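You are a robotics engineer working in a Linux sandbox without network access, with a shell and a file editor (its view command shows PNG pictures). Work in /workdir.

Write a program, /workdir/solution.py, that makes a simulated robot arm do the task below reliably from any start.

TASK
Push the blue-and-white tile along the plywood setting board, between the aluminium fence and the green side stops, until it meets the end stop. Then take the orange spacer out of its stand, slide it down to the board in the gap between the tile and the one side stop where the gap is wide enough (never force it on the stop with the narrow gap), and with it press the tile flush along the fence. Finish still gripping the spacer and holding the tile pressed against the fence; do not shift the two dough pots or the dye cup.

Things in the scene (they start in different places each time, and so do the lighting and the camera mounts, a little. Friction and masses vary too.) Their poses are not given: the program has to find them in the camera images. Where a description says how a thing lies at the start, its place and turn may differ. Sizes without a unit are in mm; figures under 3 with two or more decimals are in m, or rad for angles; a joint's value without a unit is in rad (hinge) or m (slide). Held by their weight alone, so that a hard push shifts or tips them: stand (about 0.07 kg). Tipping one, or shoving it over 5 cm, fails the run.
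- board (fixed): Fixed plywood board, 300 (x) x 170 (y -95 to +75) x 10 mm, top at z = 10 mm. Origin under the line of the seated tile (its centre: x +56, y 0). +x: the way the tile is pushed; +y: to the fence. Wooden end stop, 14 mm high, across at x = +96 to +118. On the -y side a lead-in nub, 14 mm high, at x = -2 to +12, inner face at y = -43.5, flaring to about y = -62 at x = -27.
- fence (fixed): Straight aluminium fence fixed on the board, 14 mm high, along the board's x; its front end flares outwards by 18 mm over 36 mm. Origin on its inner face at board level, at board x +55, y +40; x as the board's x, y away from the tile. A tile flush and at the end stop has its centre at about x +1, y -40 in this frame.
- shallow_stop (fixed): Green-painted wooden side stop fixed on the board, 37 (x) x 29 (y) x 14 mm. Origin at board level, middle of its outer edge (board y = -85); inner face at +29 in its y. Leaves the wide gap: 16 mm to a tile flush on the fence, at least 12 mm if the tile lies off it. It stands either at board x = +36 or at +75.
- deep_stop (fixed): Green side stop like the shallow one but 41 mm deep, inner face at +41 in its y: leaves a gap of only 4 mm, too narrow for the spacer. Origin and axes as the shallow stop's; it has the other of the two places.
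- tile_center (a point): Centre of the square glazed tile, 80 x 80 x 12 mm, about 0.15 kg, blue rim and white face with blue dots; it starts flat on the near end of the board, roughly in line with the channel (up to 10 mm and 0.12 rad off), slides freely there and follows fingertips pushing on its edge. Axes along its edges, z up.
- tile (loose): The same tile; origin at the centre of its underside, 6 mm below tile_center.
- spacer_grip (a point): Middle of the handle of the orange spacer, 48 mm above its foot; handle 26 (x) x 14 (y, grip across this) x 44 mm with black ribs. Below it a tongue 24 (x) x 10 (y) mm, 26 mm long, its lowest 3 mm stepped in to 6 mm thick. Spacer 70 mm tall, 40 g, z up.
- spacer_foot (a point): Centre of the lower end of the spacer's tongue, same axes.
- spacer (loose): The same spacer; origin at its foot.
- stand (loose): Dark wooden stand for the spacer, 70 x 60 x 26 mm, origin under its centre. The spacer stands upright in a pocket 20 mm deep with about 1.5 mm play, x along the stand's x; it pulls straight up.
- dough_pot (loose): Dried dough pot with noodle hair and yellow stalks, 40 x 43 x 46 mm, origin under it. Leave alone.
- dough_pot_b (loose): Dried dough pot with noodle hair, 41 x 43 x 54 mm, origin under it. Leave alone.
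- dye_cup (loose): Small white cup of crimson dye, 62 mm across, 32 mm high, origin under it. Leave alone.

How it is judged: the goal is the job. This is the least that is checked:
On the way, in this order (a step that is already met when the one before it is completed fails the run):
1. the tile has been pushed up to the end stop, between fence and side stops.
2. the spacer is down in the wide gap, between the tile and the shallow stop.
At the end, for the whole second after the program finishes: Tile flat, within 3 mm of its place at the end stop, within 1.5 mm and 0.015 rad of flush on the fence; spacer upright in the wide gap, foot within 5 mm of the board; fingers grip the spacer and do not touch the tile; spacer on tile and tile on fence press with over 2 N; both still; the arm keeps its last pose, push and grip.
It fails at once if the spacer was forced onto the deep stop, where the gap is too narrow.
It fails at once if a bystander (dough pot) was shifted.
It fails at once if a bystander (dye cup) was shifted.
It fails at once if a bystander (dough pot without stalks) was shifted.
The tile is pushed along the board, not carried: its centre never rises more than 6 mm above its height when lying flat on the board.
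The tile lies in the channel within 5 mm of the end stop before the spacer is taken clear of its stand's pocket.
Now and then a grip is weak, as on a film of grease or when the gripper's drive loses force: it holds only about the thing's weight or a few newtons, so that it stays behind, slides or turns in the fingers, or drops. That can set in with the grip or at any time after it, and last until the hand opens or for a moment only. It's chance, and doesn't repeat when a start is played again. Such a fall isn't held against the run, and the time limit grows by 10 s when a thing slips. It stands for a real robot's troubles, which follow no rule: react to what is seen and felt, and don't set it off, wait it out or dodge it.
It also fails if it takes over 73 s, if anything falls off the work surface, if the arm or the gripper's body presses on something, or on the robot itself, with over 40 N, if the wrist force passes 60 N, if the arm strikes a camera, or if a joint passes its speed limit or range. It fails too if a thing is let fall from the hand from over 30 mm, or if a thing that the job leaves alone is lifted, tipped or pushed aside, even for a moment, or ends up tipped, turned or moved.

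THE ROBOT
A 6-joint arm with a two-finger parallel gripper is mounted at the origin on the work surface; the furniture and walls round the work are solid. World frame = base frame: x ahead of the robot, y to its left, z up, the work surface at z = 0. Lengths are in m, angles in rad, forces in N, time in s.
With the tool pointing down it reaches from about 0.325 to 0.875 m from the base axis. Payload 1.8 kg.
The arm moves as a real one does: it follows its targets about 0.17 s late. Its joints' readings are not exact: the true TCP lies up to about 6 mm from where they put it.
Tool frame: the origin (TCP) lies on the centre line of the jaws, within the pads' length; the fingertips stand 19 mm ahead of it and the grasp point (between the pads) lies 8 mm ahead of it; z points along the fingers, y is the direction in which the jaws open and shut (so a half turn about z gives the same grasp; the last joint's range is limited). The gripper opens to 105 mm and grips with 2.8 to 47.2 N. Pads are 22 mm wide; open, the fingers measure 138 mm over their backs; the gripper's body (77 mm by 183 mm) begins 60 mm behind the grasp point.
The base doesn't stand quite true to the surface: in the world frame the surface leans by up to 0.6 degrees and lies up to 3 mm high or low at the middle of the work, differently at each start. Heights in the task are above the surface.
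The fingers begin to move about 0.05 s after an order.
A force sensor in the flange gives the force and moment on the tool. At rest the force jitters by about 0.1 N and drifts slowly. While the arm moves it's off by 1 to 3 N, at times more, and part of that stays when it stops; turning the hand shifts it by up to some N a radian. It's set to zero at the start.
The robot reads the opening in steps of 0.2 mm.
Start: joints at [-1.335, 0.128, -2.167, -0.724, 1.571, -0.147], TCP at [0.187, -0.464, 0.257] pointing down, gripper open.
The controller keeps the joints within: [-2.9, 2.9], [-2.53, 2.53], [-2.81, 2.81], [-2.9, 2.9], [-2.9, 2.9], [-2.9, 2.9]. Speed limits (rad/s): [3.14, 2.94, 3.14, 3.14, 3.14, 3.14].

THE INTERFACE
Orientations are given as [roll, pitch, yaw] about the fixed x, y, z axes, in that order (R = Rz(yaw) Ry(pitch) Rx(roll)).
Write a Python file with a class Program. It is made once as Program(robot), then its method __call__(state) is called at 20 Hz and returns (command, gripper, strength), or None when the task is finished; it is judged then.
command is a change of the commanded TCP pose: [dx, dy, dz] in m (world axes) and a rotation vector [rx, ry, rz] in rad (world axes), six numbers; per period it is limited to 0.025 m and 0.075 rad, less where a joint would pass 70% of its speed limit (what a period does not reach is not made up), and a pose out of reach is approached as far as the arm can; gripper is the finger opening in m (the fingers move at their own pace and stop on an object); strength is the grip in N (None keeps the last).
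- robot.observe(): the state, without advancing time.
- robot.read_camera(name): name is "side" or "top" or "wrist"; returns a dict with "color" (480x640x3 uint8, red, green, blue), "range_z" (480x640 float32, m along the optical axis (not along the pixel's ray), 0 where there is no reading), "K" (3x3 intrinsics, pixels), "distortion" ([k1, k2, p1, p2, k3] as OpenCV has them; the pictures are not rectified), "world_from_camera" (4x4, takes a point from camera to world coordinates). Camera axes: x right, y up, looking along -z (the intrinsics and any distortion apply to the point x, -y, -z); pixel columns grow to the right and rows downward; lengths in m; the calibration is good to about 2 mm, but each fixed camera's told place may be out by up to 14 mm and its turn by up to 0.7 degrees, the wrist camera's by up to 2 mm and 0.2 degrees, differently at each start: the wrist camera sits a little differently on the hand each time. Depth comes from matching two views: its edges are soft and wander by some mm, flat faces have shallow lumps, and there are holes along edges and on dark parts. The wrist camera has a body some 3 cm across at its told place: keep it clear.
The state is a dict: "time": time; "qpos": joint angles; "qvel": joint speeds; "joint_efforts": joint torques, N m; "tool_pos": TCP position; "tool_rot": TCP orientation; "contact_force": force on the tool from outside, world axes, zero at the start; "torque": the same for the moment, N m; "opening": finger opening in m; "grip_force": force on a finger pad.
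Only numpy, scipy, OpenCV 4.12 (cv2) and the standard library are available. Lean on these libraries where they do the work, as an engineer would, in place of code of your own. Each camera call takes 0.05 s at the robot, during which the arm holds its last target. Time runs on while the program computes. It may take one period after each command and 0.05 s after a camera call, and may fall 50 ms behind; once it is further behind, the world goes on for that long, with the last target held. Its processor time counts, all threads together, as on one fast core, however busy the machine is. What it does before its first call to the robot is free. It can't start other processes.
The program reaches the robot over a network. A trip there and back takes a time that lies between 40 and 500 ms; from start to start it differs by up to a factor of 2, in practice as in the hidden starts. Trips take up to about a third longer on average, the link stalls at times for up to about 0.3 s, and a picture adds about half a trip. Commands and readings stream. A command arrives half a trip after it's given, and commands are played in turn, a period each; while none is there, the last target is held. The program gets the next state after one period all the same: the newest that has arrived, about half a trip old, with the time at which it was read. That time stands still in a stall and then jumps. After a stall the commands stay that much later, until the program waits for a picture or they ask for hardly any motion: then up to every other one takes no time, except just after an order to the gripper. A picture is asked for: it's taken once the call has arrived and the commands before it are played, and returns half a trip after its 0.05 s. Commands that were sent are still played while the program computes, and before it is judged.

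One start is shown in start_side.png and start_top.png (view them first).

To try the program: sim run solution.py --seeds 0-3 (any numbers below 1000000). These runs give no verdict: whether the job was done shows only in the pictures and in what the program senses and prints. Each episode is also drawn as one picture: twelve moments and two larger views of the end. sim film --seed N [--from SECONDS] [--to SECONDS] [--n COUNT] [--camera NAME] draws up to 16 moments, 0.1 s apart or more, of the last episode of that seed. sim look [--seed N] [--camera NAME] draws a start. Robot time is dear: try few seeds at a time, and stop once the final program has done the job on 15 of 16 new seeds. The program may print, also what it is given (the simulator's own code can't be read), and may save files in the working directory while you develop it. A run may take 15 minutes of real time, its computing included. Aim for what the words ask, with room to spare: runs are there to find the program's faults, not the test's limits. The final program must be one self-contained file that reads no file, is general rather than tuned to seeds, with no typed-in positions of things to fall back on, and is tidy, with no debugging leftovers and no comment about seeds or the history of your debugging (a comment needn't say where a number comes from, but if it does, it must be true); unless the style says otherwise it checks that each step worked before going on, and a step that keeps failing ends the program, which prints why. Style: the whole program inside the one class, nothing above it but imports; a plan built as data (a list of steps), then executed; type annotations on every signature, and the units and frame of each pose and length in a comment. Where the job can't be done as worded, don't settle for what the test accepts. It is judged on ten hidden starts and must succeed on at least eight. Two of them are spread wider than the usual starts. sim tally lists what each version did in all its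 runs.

View /workdir/start_side.png

View /workdir/start_top.png

```bash
cd /workdir; ls -la; sim --help; sim run --help; sim look --help; sim film --help; nproc; python3 -c "import numpy, scipy, cv2; print(numpy.__version__, scipy.__version__, cv2.__version__)"; python3 -c "import matplotlib"
```

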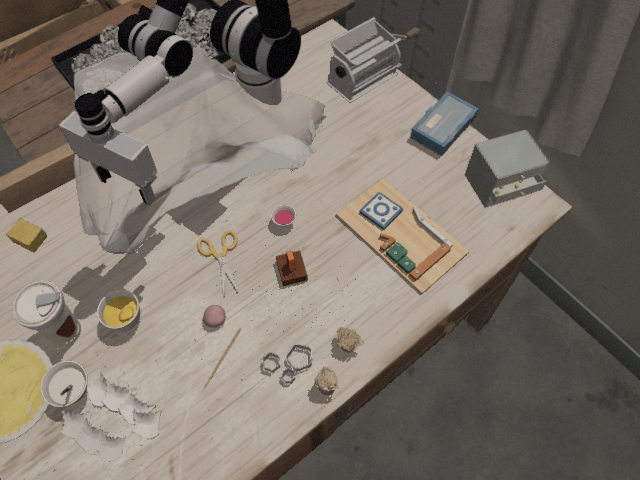

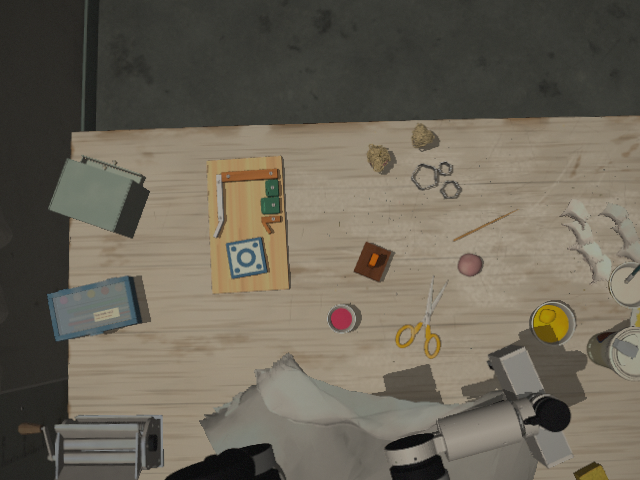

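```text
total 872
drwxr-xr-x  3 agent agent   4096 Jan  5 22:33 .
drwxr-xr-x 23 root  root    4096 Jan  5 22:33 ..
drwxr-xr-x  2 agent agent   4096 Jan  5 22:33 pics
-rw-r--r--  1 agent agent 495255 Jan  1  1970 start_side.png
-rw-r--r--  1 agent agent 382525 Jan  1  1970 start_top.png
usage: sim [-h] {run,look,film,tally} ...

positional arguments:
  {run,look,film,tally}

options:
  -h, --help            show this help message and exit
usage: sim run [-h] [--seeds SEEDS] [--film] program

positional arguments:
  program

options:
  -h, --help     show this help message and exit
  --seeds SEEDS
  --film
usage: sim look [-h] [--seed SEED] [--camera CAMERA]

options:
  -h, --help       show this help message and exit
  --seed SEED
  --camera CAMERA
usage: sim film [-h] [--seed SEED] [--from START] [--to STOP] [--n N]
                [--camera CAMERA]

options:
  -h, --help       show this help message and exit
  --seed SEED
  --from START
  --to STOP
  --n N
  --camera CAMERA
4
2.3.5 1.16.1 4.12.0
Traceback (most recent call last):
  File "<string>", line 1, in <module>
    import matplotlib
ModuleNotFoundError: No module named 'matplotlib'
```

```bash
cd /workdir; for s in 1 2 3 4 5 6; do sim look --seed $s --camera top; done; sim look --seed 1 --camera wrist; sim look --seed 1; ls pics; sim tally
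```

```text
picture: /workdir/pics/look_1.png
picture: /workdir/pics/look_2.png
picture: /workdir/pics/look_3.png
picture: /workdir/pics/look_4.png
picture: /workdir/pics/look_5.png
picture: /workdir/pics/look_6.png
picture: /workdir/pics/look_7.png
picture: /workdir/pics/look_8.png
look_1.png
look_2.png
look_3.png
look_4.png
look_5.png
look_6.png
look_7.png
look_8.png
no runs yet
```

```bash
cd /workdir; python3 -c "
import cv2,numpy as np
im=[cv2.imread(f'pics/look_{i}.png') for i in range(1,9)]
print([i.shape for i in im])
im=[cv2.resize(i,(640,480)) for i in im]
im.append(np.zeros_like(im[0]))
cv2.imwrite('m.png',np.vstack([np.hstack(im[i:i+3]) for i in (0,3,6)]))"
```

View /workdir/m.png

```text
[(480, 640, 3), (480, 640, 3), (480, 640, 3), (480, 640, 3), (480, 640, 3), (480, 640, 3), (480, 640, 3), (480, 640, 3)]
```

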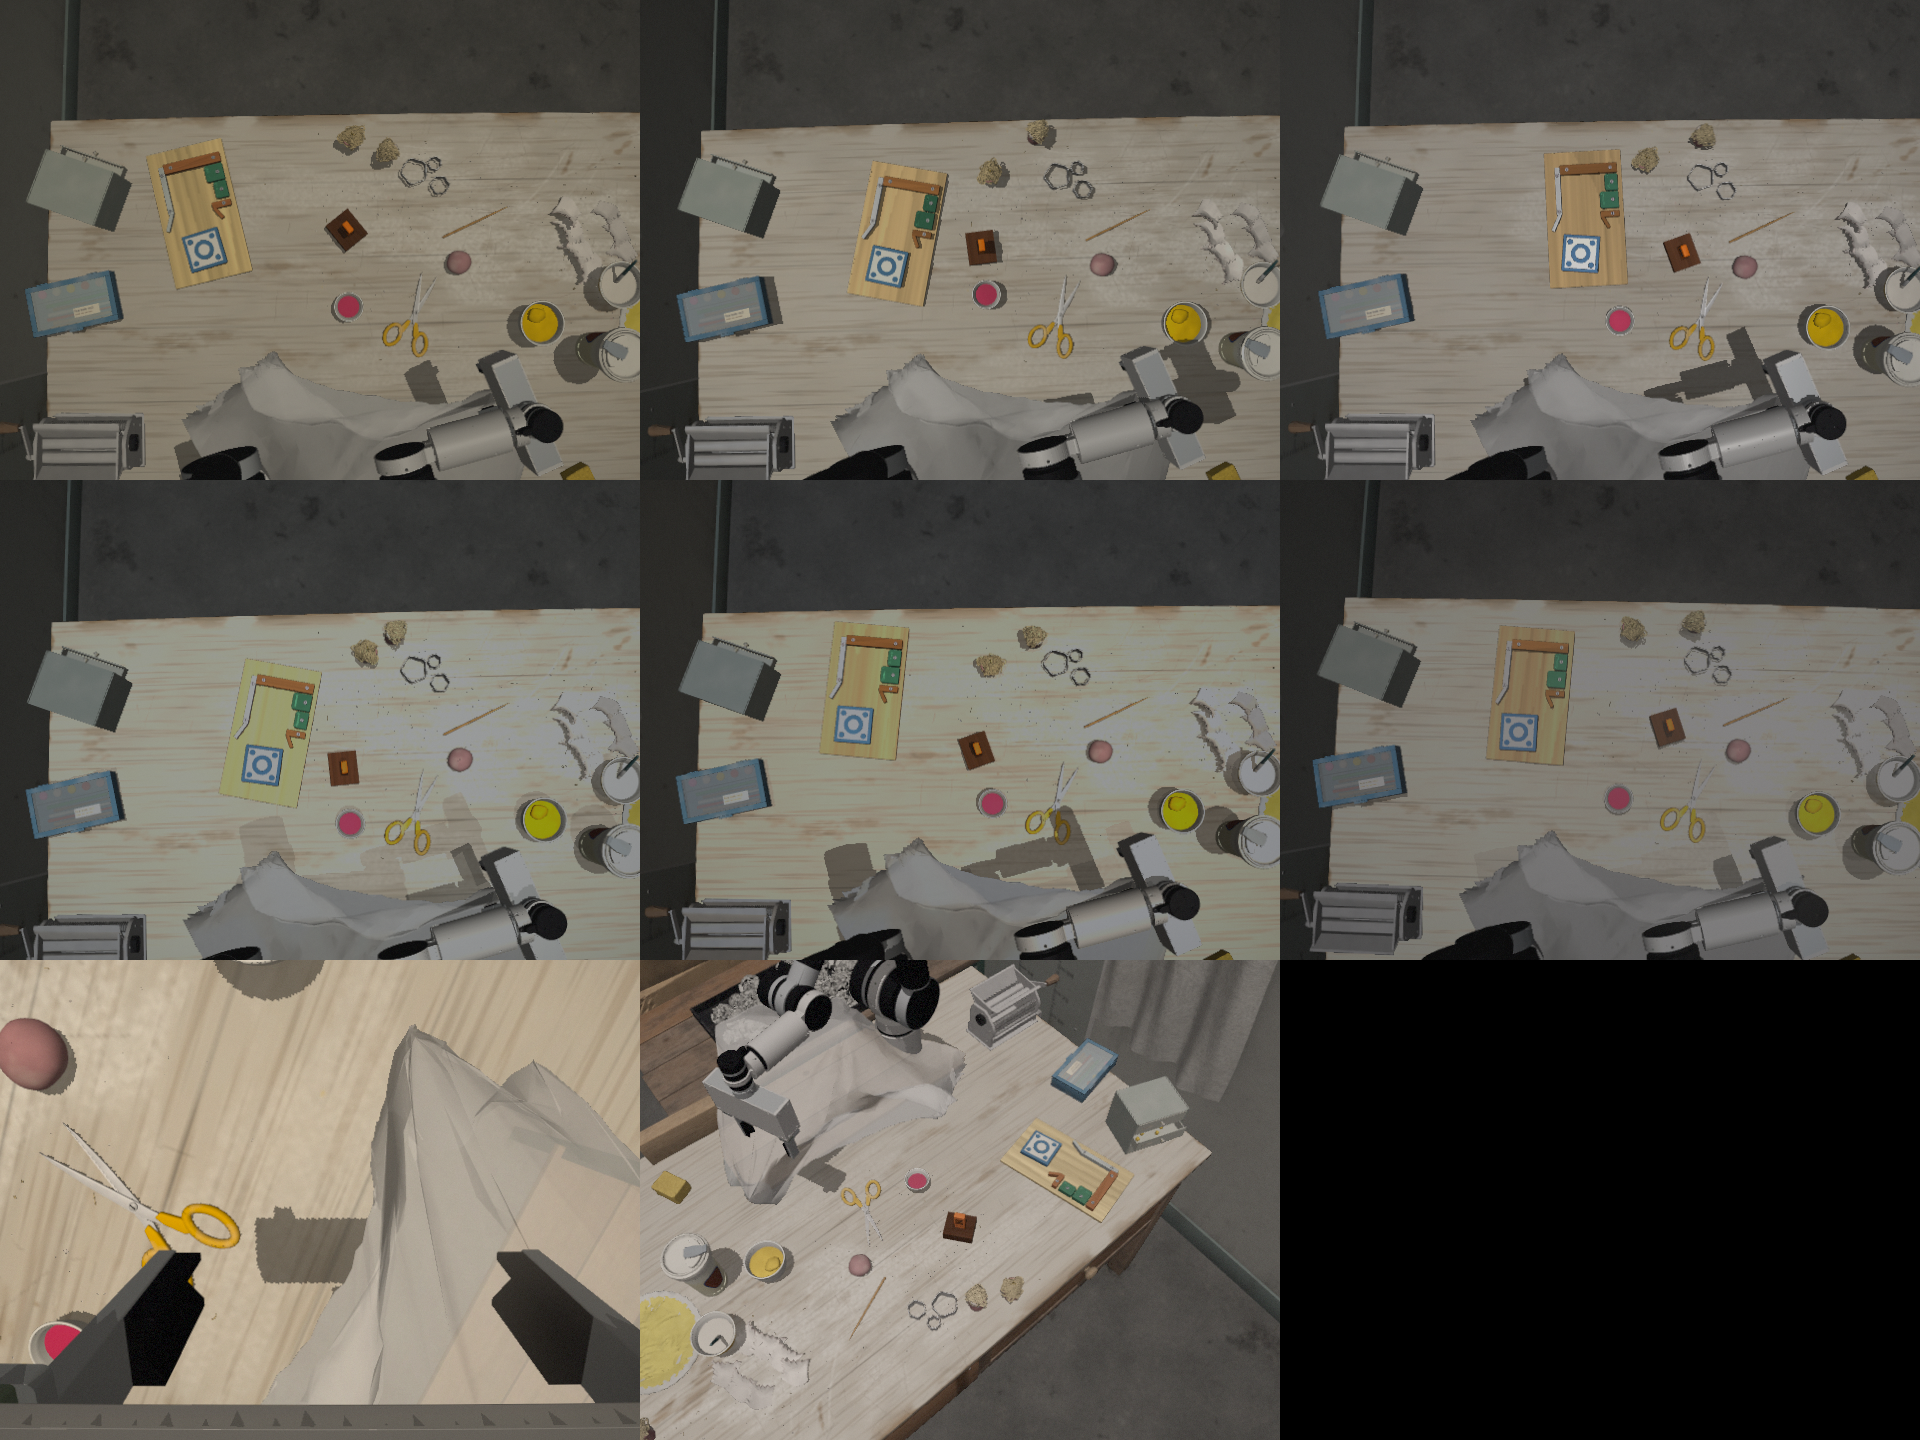

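```bash
cd /workdir; mkdir -p dev data; cat > dev/probe0.py <<'E'
import numpy as np, pickle, time
class Program:
    def __init__(s, robot): s.r=robot
    def __call__(s, st):
        d={n:s.r.read_camera(n) for n in ('top','side','wrist')}
        d['state']=st
        print(st); print(s.r.observe()['time'])
        for n in ('top','side','wrist'): print(n,d[n]['K'],d[n]['distortion'],d[n]['world_from_camera'], d[n].keys())
        pickle.dump(d,open('data/p0_%d.pkl'%int(d['top']['color'].sum()%100000),'wb'))
        return None
E
sim run dev/probe0.py --seeds 4; sim run dev/probe0.py --seeds 6 | tail -3; ls data
```

```text
seed 4: ran (1.78 s)
  peaks (forces smoothed over 0.04 s; joint_speed as a share of its limit): {'wrist_N': 0.02, 'joint_speed': 0.0}
  printed:
    {'time': 0.0, 'qpos': array([-1.3346962 ,  0.12881016, -2.16788714, -0.72372511,  1.57080783,
           -0.14670135]), 'qvel': array([-0.00037634,  0.0008671 , -0.00092104, -0.0018815 , -0.00145376,
            0.0010695 ]), 'joint_efforts': array([  0.13756363, -16.61785651,  12.73373957,  -3.32183335,
            -0.04727535,  -0.02708997]), 'tool_pos': array([ 0.18664879, -0.46328577,  0.25658004]), 'tool_rot': array([-3.14126322e+00,  2.15081069e-03, -1.18799451e+00]), 'contact_force': array([0., 0., 0.]), 'torque': array([ 0.00157833, -0.002952  ,  0.01381389]), 'grip_force': 0.0, 'opening': 0.105324}
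    0.45
    top [[633.46325566   0.         321.47933489]
     [  0.         633.46325566 247.11660219]
     [  0.           0.           1.        ]] [-0.0762634  0.         0.         0.         0.       ] [[-0.03804884  0.99471659 -0.09534772  0.37305726]
     [-0.9992565  -0.03728025  0.00983002 -0.14280473]
     [ 0.0062235   0.09565085  0.99539549  1.36048872]
     [ 0.          0.          0.          1.        ]] dict_keys(['color', 'range_z', 'K', 'distortion', 'world_from_camera'])
    side [[566.00106286   0.         324.42638163]
     [  0.         566.00106286 239.63372285]
     [  0.           0.           1.        ]] [-0.0980444  0.         0.         0.         0.       ] [[ 0.64237533 -0.66799592  0.37567991  0.98238578]
     [ 0.76635539  0.55520555 -0.32318138 -0.59610465]
     [ 0.00730427  0.49550807  0.86857262  1.21623981]
     [ 0.          0.          0.          1.        ]] dict_keys(['color', 'range_z', 'K', 'distortion', 'world_from_camera'])
    wrist [[464.62302431   0.         320.75259214]
     [  0.         464.62302431 235.05054298]
     [  0.           0.           1.        ]] [-0.02118506  0.          0.          0.          0.        ] [[-9.27504643e-01  3.60206105e-01  9.99334738e-02  2.25043697e-01]
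     [-3.73811520e-01 -8.93538544e-01 -2.48704277e-01 -5.26409617e-01]
     [-2.90388320e-04 -2.68030656e-01  9.63410340e-01  3.90274821e-01]
     [ 0.00000000e+00  0.00000000e+00  0.00000000e+00  1.00000000e+00]] dict_keys(['color', 'range_z', 'K', 'distortion', 'world_from_camera'])
1 run
     [-2.90140052e-04 -2.68030081e-01  9.63410500e-01  3.90274982e-01]
     [ 0.00000000e+00  0.00000000e+00  0.00000000e+00  1.00000000e+00]] dict_keys(['color', 'range_z', 'K', 'distortion', 'world_from_camera'])
1 run
p0_57323.pkl
p0_87988.pkl
```

```bash
cd /workdir; cat > dev/util.py <<'E'
import numpy as np, cv2, pickle
def cloud(f):
    h,w=f['range_z'].shape
    uv=np.stack(np.meshgrid(np.arange(w),np.arange(h)),-1).reshape(-1,1,2).astype(np.float32)
    n=cv2.undistortPoints(uv,f['K'],np.asarray(f['distortion'])).reshape(h,w,2)
    r=np.dstack([n[...,0],-n[...,1],-np.ones((h,w))])
    T=f['world_from_camera']
    P=(r*f['range_z'][...,None])@T[:3,:3].T+T[:3,3]
    P[f['range_z']<=0]=np.nan
    return P
def hm(P,lo=-0.01,hi=0.06):
    z=np.nan_to_num((P[...,2]-lo)/(hi-lo),nan=0).clip(0,1)
    c=cv2.applyColorMap((z*255).astype(np.uint8),cv2.COLORMAP_TURBO); c[np.isnan(P[...,2])]=0
    return c
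E
python3 -c "
import sys,glob;sys.path.insert(0,'dev')
from util import *
d=pickle.load(open(sorted(glob.glob('data/p0*'))[0],'rb'))
cv2.imwrite('m.png',np.vstack([np.hstack([d[n]['color'][...,::-1] for n in ('top','side','wrist')]),np.hstack([hm(cloud(d[n]),-.03,.08) for n in ('top','side','wrist')])]))"
```

View /workdir/m.png

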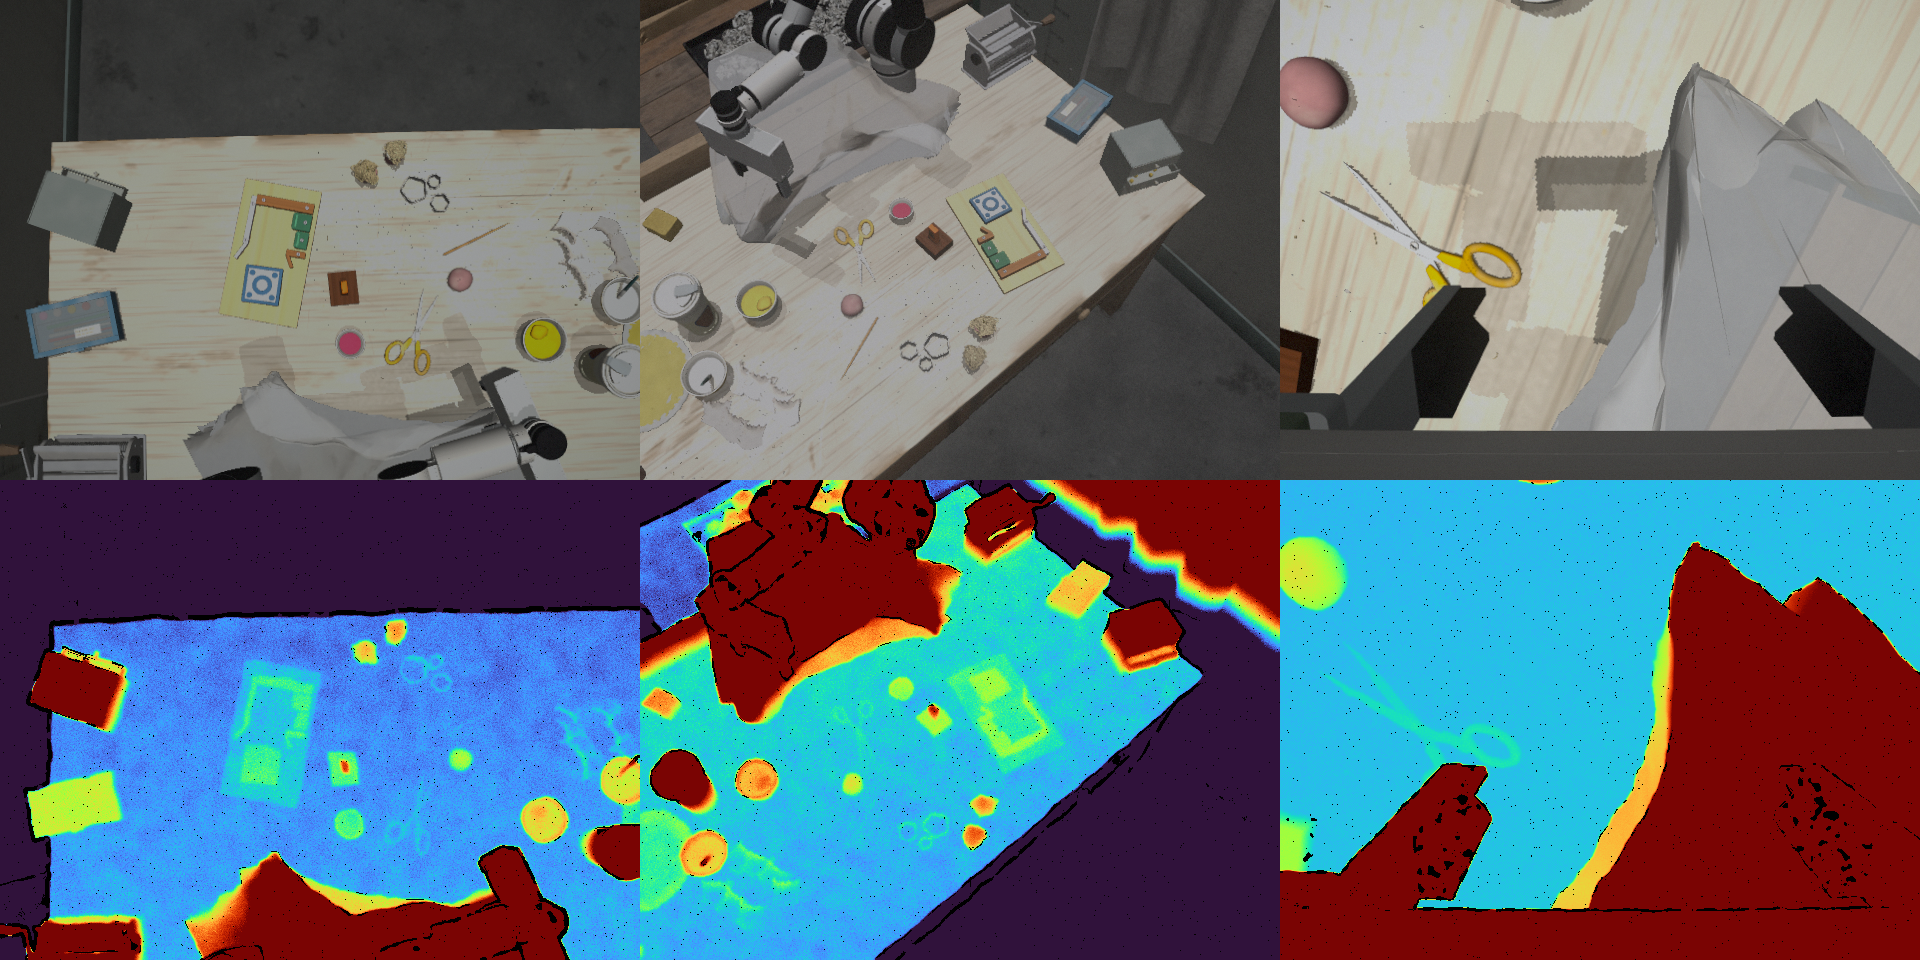

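```bash
cd /workdir; cat > dev/t1.py <<'E'
import sys,glob;sys.path.insert(0,'dev')
from util import *
for fn in sorted(glob.glob('data/p0*')):
    d=pickle.load(open(fn,'rb'))
    f=d['top'];P=cloud(f)
    Q=P[::6,::6].reshape(-1,3);Q=Q[np.abs(Q[:,2])<0.04]
    c=np.array([0,0,np.median(Q[:,2])])
    for tol in (.015,.008,.005,.004):
        A=np.c_[Q[:,:2],np.ones(len(Q))];k=np.abs(A@c-Q[:,2])<tol;c=np.linalg.lstsq(A[k],Q[k,2],rcond=None)[0]
    H=P[...,2]-P[...,:2]@c[:2]-c[2];print(c)
    hsv=cv2.cvtColor(f['color'],cv2.COLOR_RGB2HSV)
    for n,lo,hi in (('g',(55,80,25),(90,255,255)),('b',(95,70,30),(120,255,255)),('o',(5,170,70),(22,255,255))):
        m=cv2.inRange(hsv,lo,hi);N,L,S,_=cv2.connectedComponentsWithStats(m)
        for i in range(1,N):
            if S[i,4]>25: print(n,S[i,4],np.nanmedian(P[L==i],0).round(3),np.nanmedian(H[L==i]).round(3),np.median(hsv[L==i],0))
    for x in np.arange(.1,.45,.05): print(round(x,2),[int(1000*np.nanmax(np.where((abs(P[...,0]-x)<.025)&(abs(P[...,1]-y)<.025),H,0))) for y in np.arange(-.7,.45,.05)])
    Pw=cloud(d['wrist']);print(np.nanmax(Pw[:270,:,2]))
    print(np.nanmax(H[170:250,30:130]))
E
python3 dev/t1.py
```

```text
[-0.01225446  0.00013243 -0.00422896]
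g 479 [ 0.546 -0.113  0.012] 0.022 [ 73. 111. 103.]
b 370 [ 0.427 -0.03   0.011] 0.02 [104.  126.  125.5]
b 182 [ 0.427 -0.026  0.013] 0.022 [104. 127. 128.]
b 1217 [0.344 0.337 0.027] 0.036 [101.  96. 118.]
b 83 [0.404 0.385 0.028] 0.037 [101.  96. 120.]
o 89 [ 0.414 -0.199  0.057] 0.066 [ 16. 205. 153.]
0.1 [8, 50, 43, 0, 413, 412, 440, 466, 300, 397, 419, 221, 208, 311, 378, 370, 71, 59, 117, 151, 152, 150, 154]
0.15 [9, 9, 83, 179, 487, 497, 493, 486, 487, 491, 472, 179, 178, 163, 120, 77, 45, 7, 7, 9, 8, 13, 148]
0.2 [169, 7, 26, 230, 487, 497, 482, 477, 9, 8, 9, 41, 143, 139, 111, 45, 6, 7, 9, 8, 10, 9, 5]
0.25 [175, 58, 55, 138, 284, 414, 414, 14, 12, 27, 32, 7, 8, 104, 82, 8, 7, 8, 9, 10, 9, 11, 8]
0.3 [22, 57, 59, 54, 10, 8, 8, 14, 13, 30, 32, 15, 7, 9, 10, 8, 8, 8, 7, 9, 41, 46, 45]
0.35 [16, 55, 53, 7, 8, 11, 9, 11, 9, 8, 22, 8, 20, 19, 17, 15, 8, 7, 8, 8, 49, 46, 45]
0.4 [22, 9, 8, 8, 16, 43, 8, 8, 6, 29, 79, 30, 17, 30, 31, 16, 9, 8, 9, 7, 48, 48, 48]
0.14832477593554252
0.13579858284983212
[-0.00588239 -0.00519762  0.01120836]
g 165 [ 0.619 -0.067  0.031] 0.023 [73. 89. 95.]
g 250 [ 0.582 -0.058  0.03 ] 0.022 [73. 88. 95.]
b 333 [0.46  0.013 0.029] 0.021 [105. 103. 113.]
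b 162 [0.464 0.019 0.032] 0.023 [105. 105. 114.]
b 1052 [0.341 0.337 0.043] 0.036 [102.5  98.  102. ]
b 83 [0.404 0.373 0.045] 0.038 [102.  93. 103.]
0.1 [6, 48, 219, 387, 414, 410, 406, 463, 490, 489, 224, 222, 210, 508, 439, 421, 302, 39, 130, 149, 150, 151, 150]
0.15 [8, 43, 45, 0, 494, 496, 486, 486, 492, 492, 178, 186, 174, 707, 706, 667, 35, 7, 9, 147, 146, 144, 147]
0.2 [166, 8, 42, 137, 497, 498, 485, 482, 472, 8, 38, 143, 145, 140, 100, 19, 9, 8, 8, 12, 8, 7, 7]
0.25 [176, 55, 52, 48, 386, 416, 414, 15, 12, 8, 11, 8, 115, 117, 35, 6, 7, 10, 9, 9, 10, 8, 5]
0.3 [169, 58, 59, 8, 7, 392, 15, 18, 10, 27, 31, 23, 9, 10, 9, 8, 9, 11, 8, 31, 44, 48, 46]
0.35 [29, 58, 58, 7, 7, 10, 12, 13, 10, 27, 30, 20, 8, 9, 9, 9, 10, 8, 8, 48, 45, 47, 47]
0.4 [12, 10, 10, 8, 18, 36, 10, 9, 7, 10, 8, 8, 12, 16, 25, 18, 18, 9, 7, 42, 49, 45, 48]
0.1498102721030145
0.13696368896118782
```

```bash
cd /workdir; cat > dev/probe1.py <<'E'
import numpy as np, pickle, cv2
from scipy.spatial.transform import Rotation as Ro
def cloud(f):
    h,w=f['range_z'].shape
    uv=np.stack(np.meshgrid(np.arange(w),np.arange(h)),-1).reshape(-1,1,2).astype(np.float32)
    n=cv2.undistortPoints(uv,f['K'],np.asarray(f['distortion'])).reshape(h,w,2)
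    r=np.dstack([n[...,0],-n[...,1],-np.ones((h,w))])
    T=f['world_from_camera']
    P=(r*f['range_z'][...,None])@T[:3,:3].T+T[:3,3]
    P[f['range_z']<=0]=np.nan
    return P
class Program:
    def __init__(s, robot): s.r=robot; s.g=s.run(); s.log=[]; s.pics={}
    def __call__(s, st):
        s.st=st
        try: c=next(s.g)
        except StopIteration:
            pickle.dump((s.pics,s.log),open('data/p1_%d.pkl'%int(s.pics['top']['color'].sum()%100000),'wb')); return None
        s.log.append((st,s.p.copy(),s.R.as_rotvec()))
        return c,s.op,20
    def pic(s,n,c='wrist'):
        s.pics[n]=s.r.read_camera(c); s.pics[n]['state']=s.r.observe(); print(n,s.st['time'],s.pics[n]['state']['time'],(s.st['tool_pos']-s.p).round(5),s.st['contact_force'].round(2)); return s.pics[n]
    def move(s,p,yaw,T,w=12):
        p0=s.p.copy();R1=Ro.from_euler('xyz',[np.pi,0,yaw]);rv=(R1*s.R.inv()).as_rotvec();n=int(T*20);a=0
        for i in range(1,n+1):
            u=i/n;b=u*u*(3-2*u);d=(np.array(p)-p0)*(b-a);s.p=s.p+d;s.R=Ro.from_rotvec(rv*(b-a))*s.R
            yield np.r_[d,rv*(b-a)];a=b
        for i in range(w): yield np.zeros(6)
    def run(s):
        s.p=s.st['tool_pos'].copy();s.R=Ro.from_euler('xyz',s.st['tool_rot']);s.op=.105
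        f=s.pic('top','top');P=cloud(f)
        Q=P[::6,::6].reshape(-1,3);Q=Q[np.abs(Q[:,2])<0.04]
        c=np.array([0,0,np.median(Q[:,2])])
        for tol in (.015,.008,.005,.004):
            A=np.c_[Q[:,:2],np.ones(len(Q))];k=np.abs(A@c-Q[:,2])<tol;c=np.linalg.lstsq(A[k],Q[k,2],rcond=None)[0]
        H=P[...,2]-P[...,:2]@c[:2]-c[2]
        hsv=cv2.cvtColor(f['color'],cv2.COLOR_RGB2HSV)
        g=np.median(P[(cv2.inRange(hsv,(55,60,25),(90,255,255))>0)&(abs(H-.023)<.01)],0)
        b=np.mean(P[(cv2.inRange(hsv,(95,70,30),(120,255,255))>0)&(abs(H-.022)<.01)&(np.linalg.norm(P-g,axis=2)<.24)],0)
        o=np.median(P[(cv2.inRange(hsv,(5,130,70),(22,255,255))>0)&(abs(H-.07)<.015)&(np.linalg.norm(P-g,axis=2)<.4)],0)
        yaw=np.arctan2(*(g-b)[1::-1])+np.arctan2(67,135);print(g,b,o,yaw)
        ex=np.array([np.cos(yaw),np.sin(yaw),0]);org=b+ex*.08
        yield from s.move([org[0],org[1],.19],yaw,2.5); s.pic('b19')
        yield from s.move([org[0]+.03,org[1],.10],yaw,1); s.pic('b10')
        s.op=0.04
        yield from s.move([org[0]+.03*ex[0],org[1]+.03*ex[1],.06],yaw,1); s.pic('b06')
        s.op=0.0
        yield from s.move([s.p[0],s.p[1],.043],yaw,1); s.pic('b04')
        f0=s.st['contact_force'].copy()
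        for i in range(120):
            if s.st['contact_force'][2]-f0[2]>4: break
            s.p=s.p+[0,0,-.00025]; yield np.r_[0,0,-.00025,0,0,0]
        for i in range(15): yield np.zeros(6)
        yield from s.move([s.p[0],s.p[1],.16],yaw,1,0)
        s.op=.06
        yield from s.move([o[0],o[1],.16],0,1.5); s.pic('s16')
        yield from s.move([o[0]-.03,o[1],.125],0,.7); s.pic('s12')
E
sim run dev/probe1.py --seeds 1;sim run dev/probe1.py --seeds 6; ls data
```

```text
seed 1: ran (19.48 s, 0.06 s of it while the program computed)
  peaks (forces smoothed over 0.04 s; joint_speed as a share of its limit): {'wrist_N': 30.56, 'joint_speed': 0.33}
  printed:
    top 0.0 0.1083 [0. 0. 0.] [0. 0. 0.]
    [0.61644656 0.07728487 0.01989853] [0.46084639 0.10403273 0.02228881] [ 0.49938969 -0.19882823  0.06675649] 0.29044287477560915
    b19 3.2667 3.425 [ 0.0001  -0.00081  0.00147] [1.21 7.01 0.03]
    b10 5.025 5.1667 [1.10e-04 6.00e-05 1.27e-03] [1.2  6.93 0.17]
    b06 6.7667 6.9 [ 0.0003  -0.00053  0.0012 ] [1.4  6.9  0.26]
    b04 8.5083 8.65 [ 0.00019 -0.00053  0.00102] [1.41 6.76 0.63]
    s16 16.55 16.7167 [ 1.70e-04 -6.00e-05  1.07e-03] [1.54 6.11 0.01]
    s12 18.0167 18.1583 [ 0.00022 -0.00058  0.00097] [2.02 5.84 0.17]
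seed 1 drawn, picture: /workdir/pics/film_3_1.png
1 run
seed 6: ran (19.2 s, 0.09 s of it while the program computed)
  peaks (forces smoothed over 0.04 s; joint_speed as a share of its limit): {'wrist_N': 52.22, 'joint_speed': 0.26}
  printed:
    top 0.0 0.1083 [0. 0. 0.] [0. 0. 0.]
    [ 0.59330582 -0.06308054  0.03034062] [0.46279852 0.01670087 0.03001898] [ 0.48297316 -0.30549135  0.08107344] -0.08801948055441688
    b19 3.3 3.45 [-0.0001  -0.00083  0.00152] [-4.69 -0.87  0.08]
    b10 5.05 5.2 [ 0.00024 -0.00046  0.00125] [-5.34 -0.54  0.02]
    b06 6.7917 6.9583 [ 0.00067 -0.0006   0.00141] [-4.69 -0.52  0.29]
    b04 8.5583 8.7 [-0.00012 -0.00059  0.00084] [-4.7  -0.53  0.16]
    s16 16.2417 16.4083 [ 0.00016 -0.00027  0.00113] [-5.47 -0.87  0.2 ]
    s12 17.7083 17.875 [ 0.00036 -0.00051  0.00128] [-4.96 -0.67 -0.03]
seed 6 drawn, picture: /workdir/pics/film_4_6.png
1 run
p0_57323.pkl
p0_87988.pkl
p1_87988.pkl
p1_92350.pkl
```

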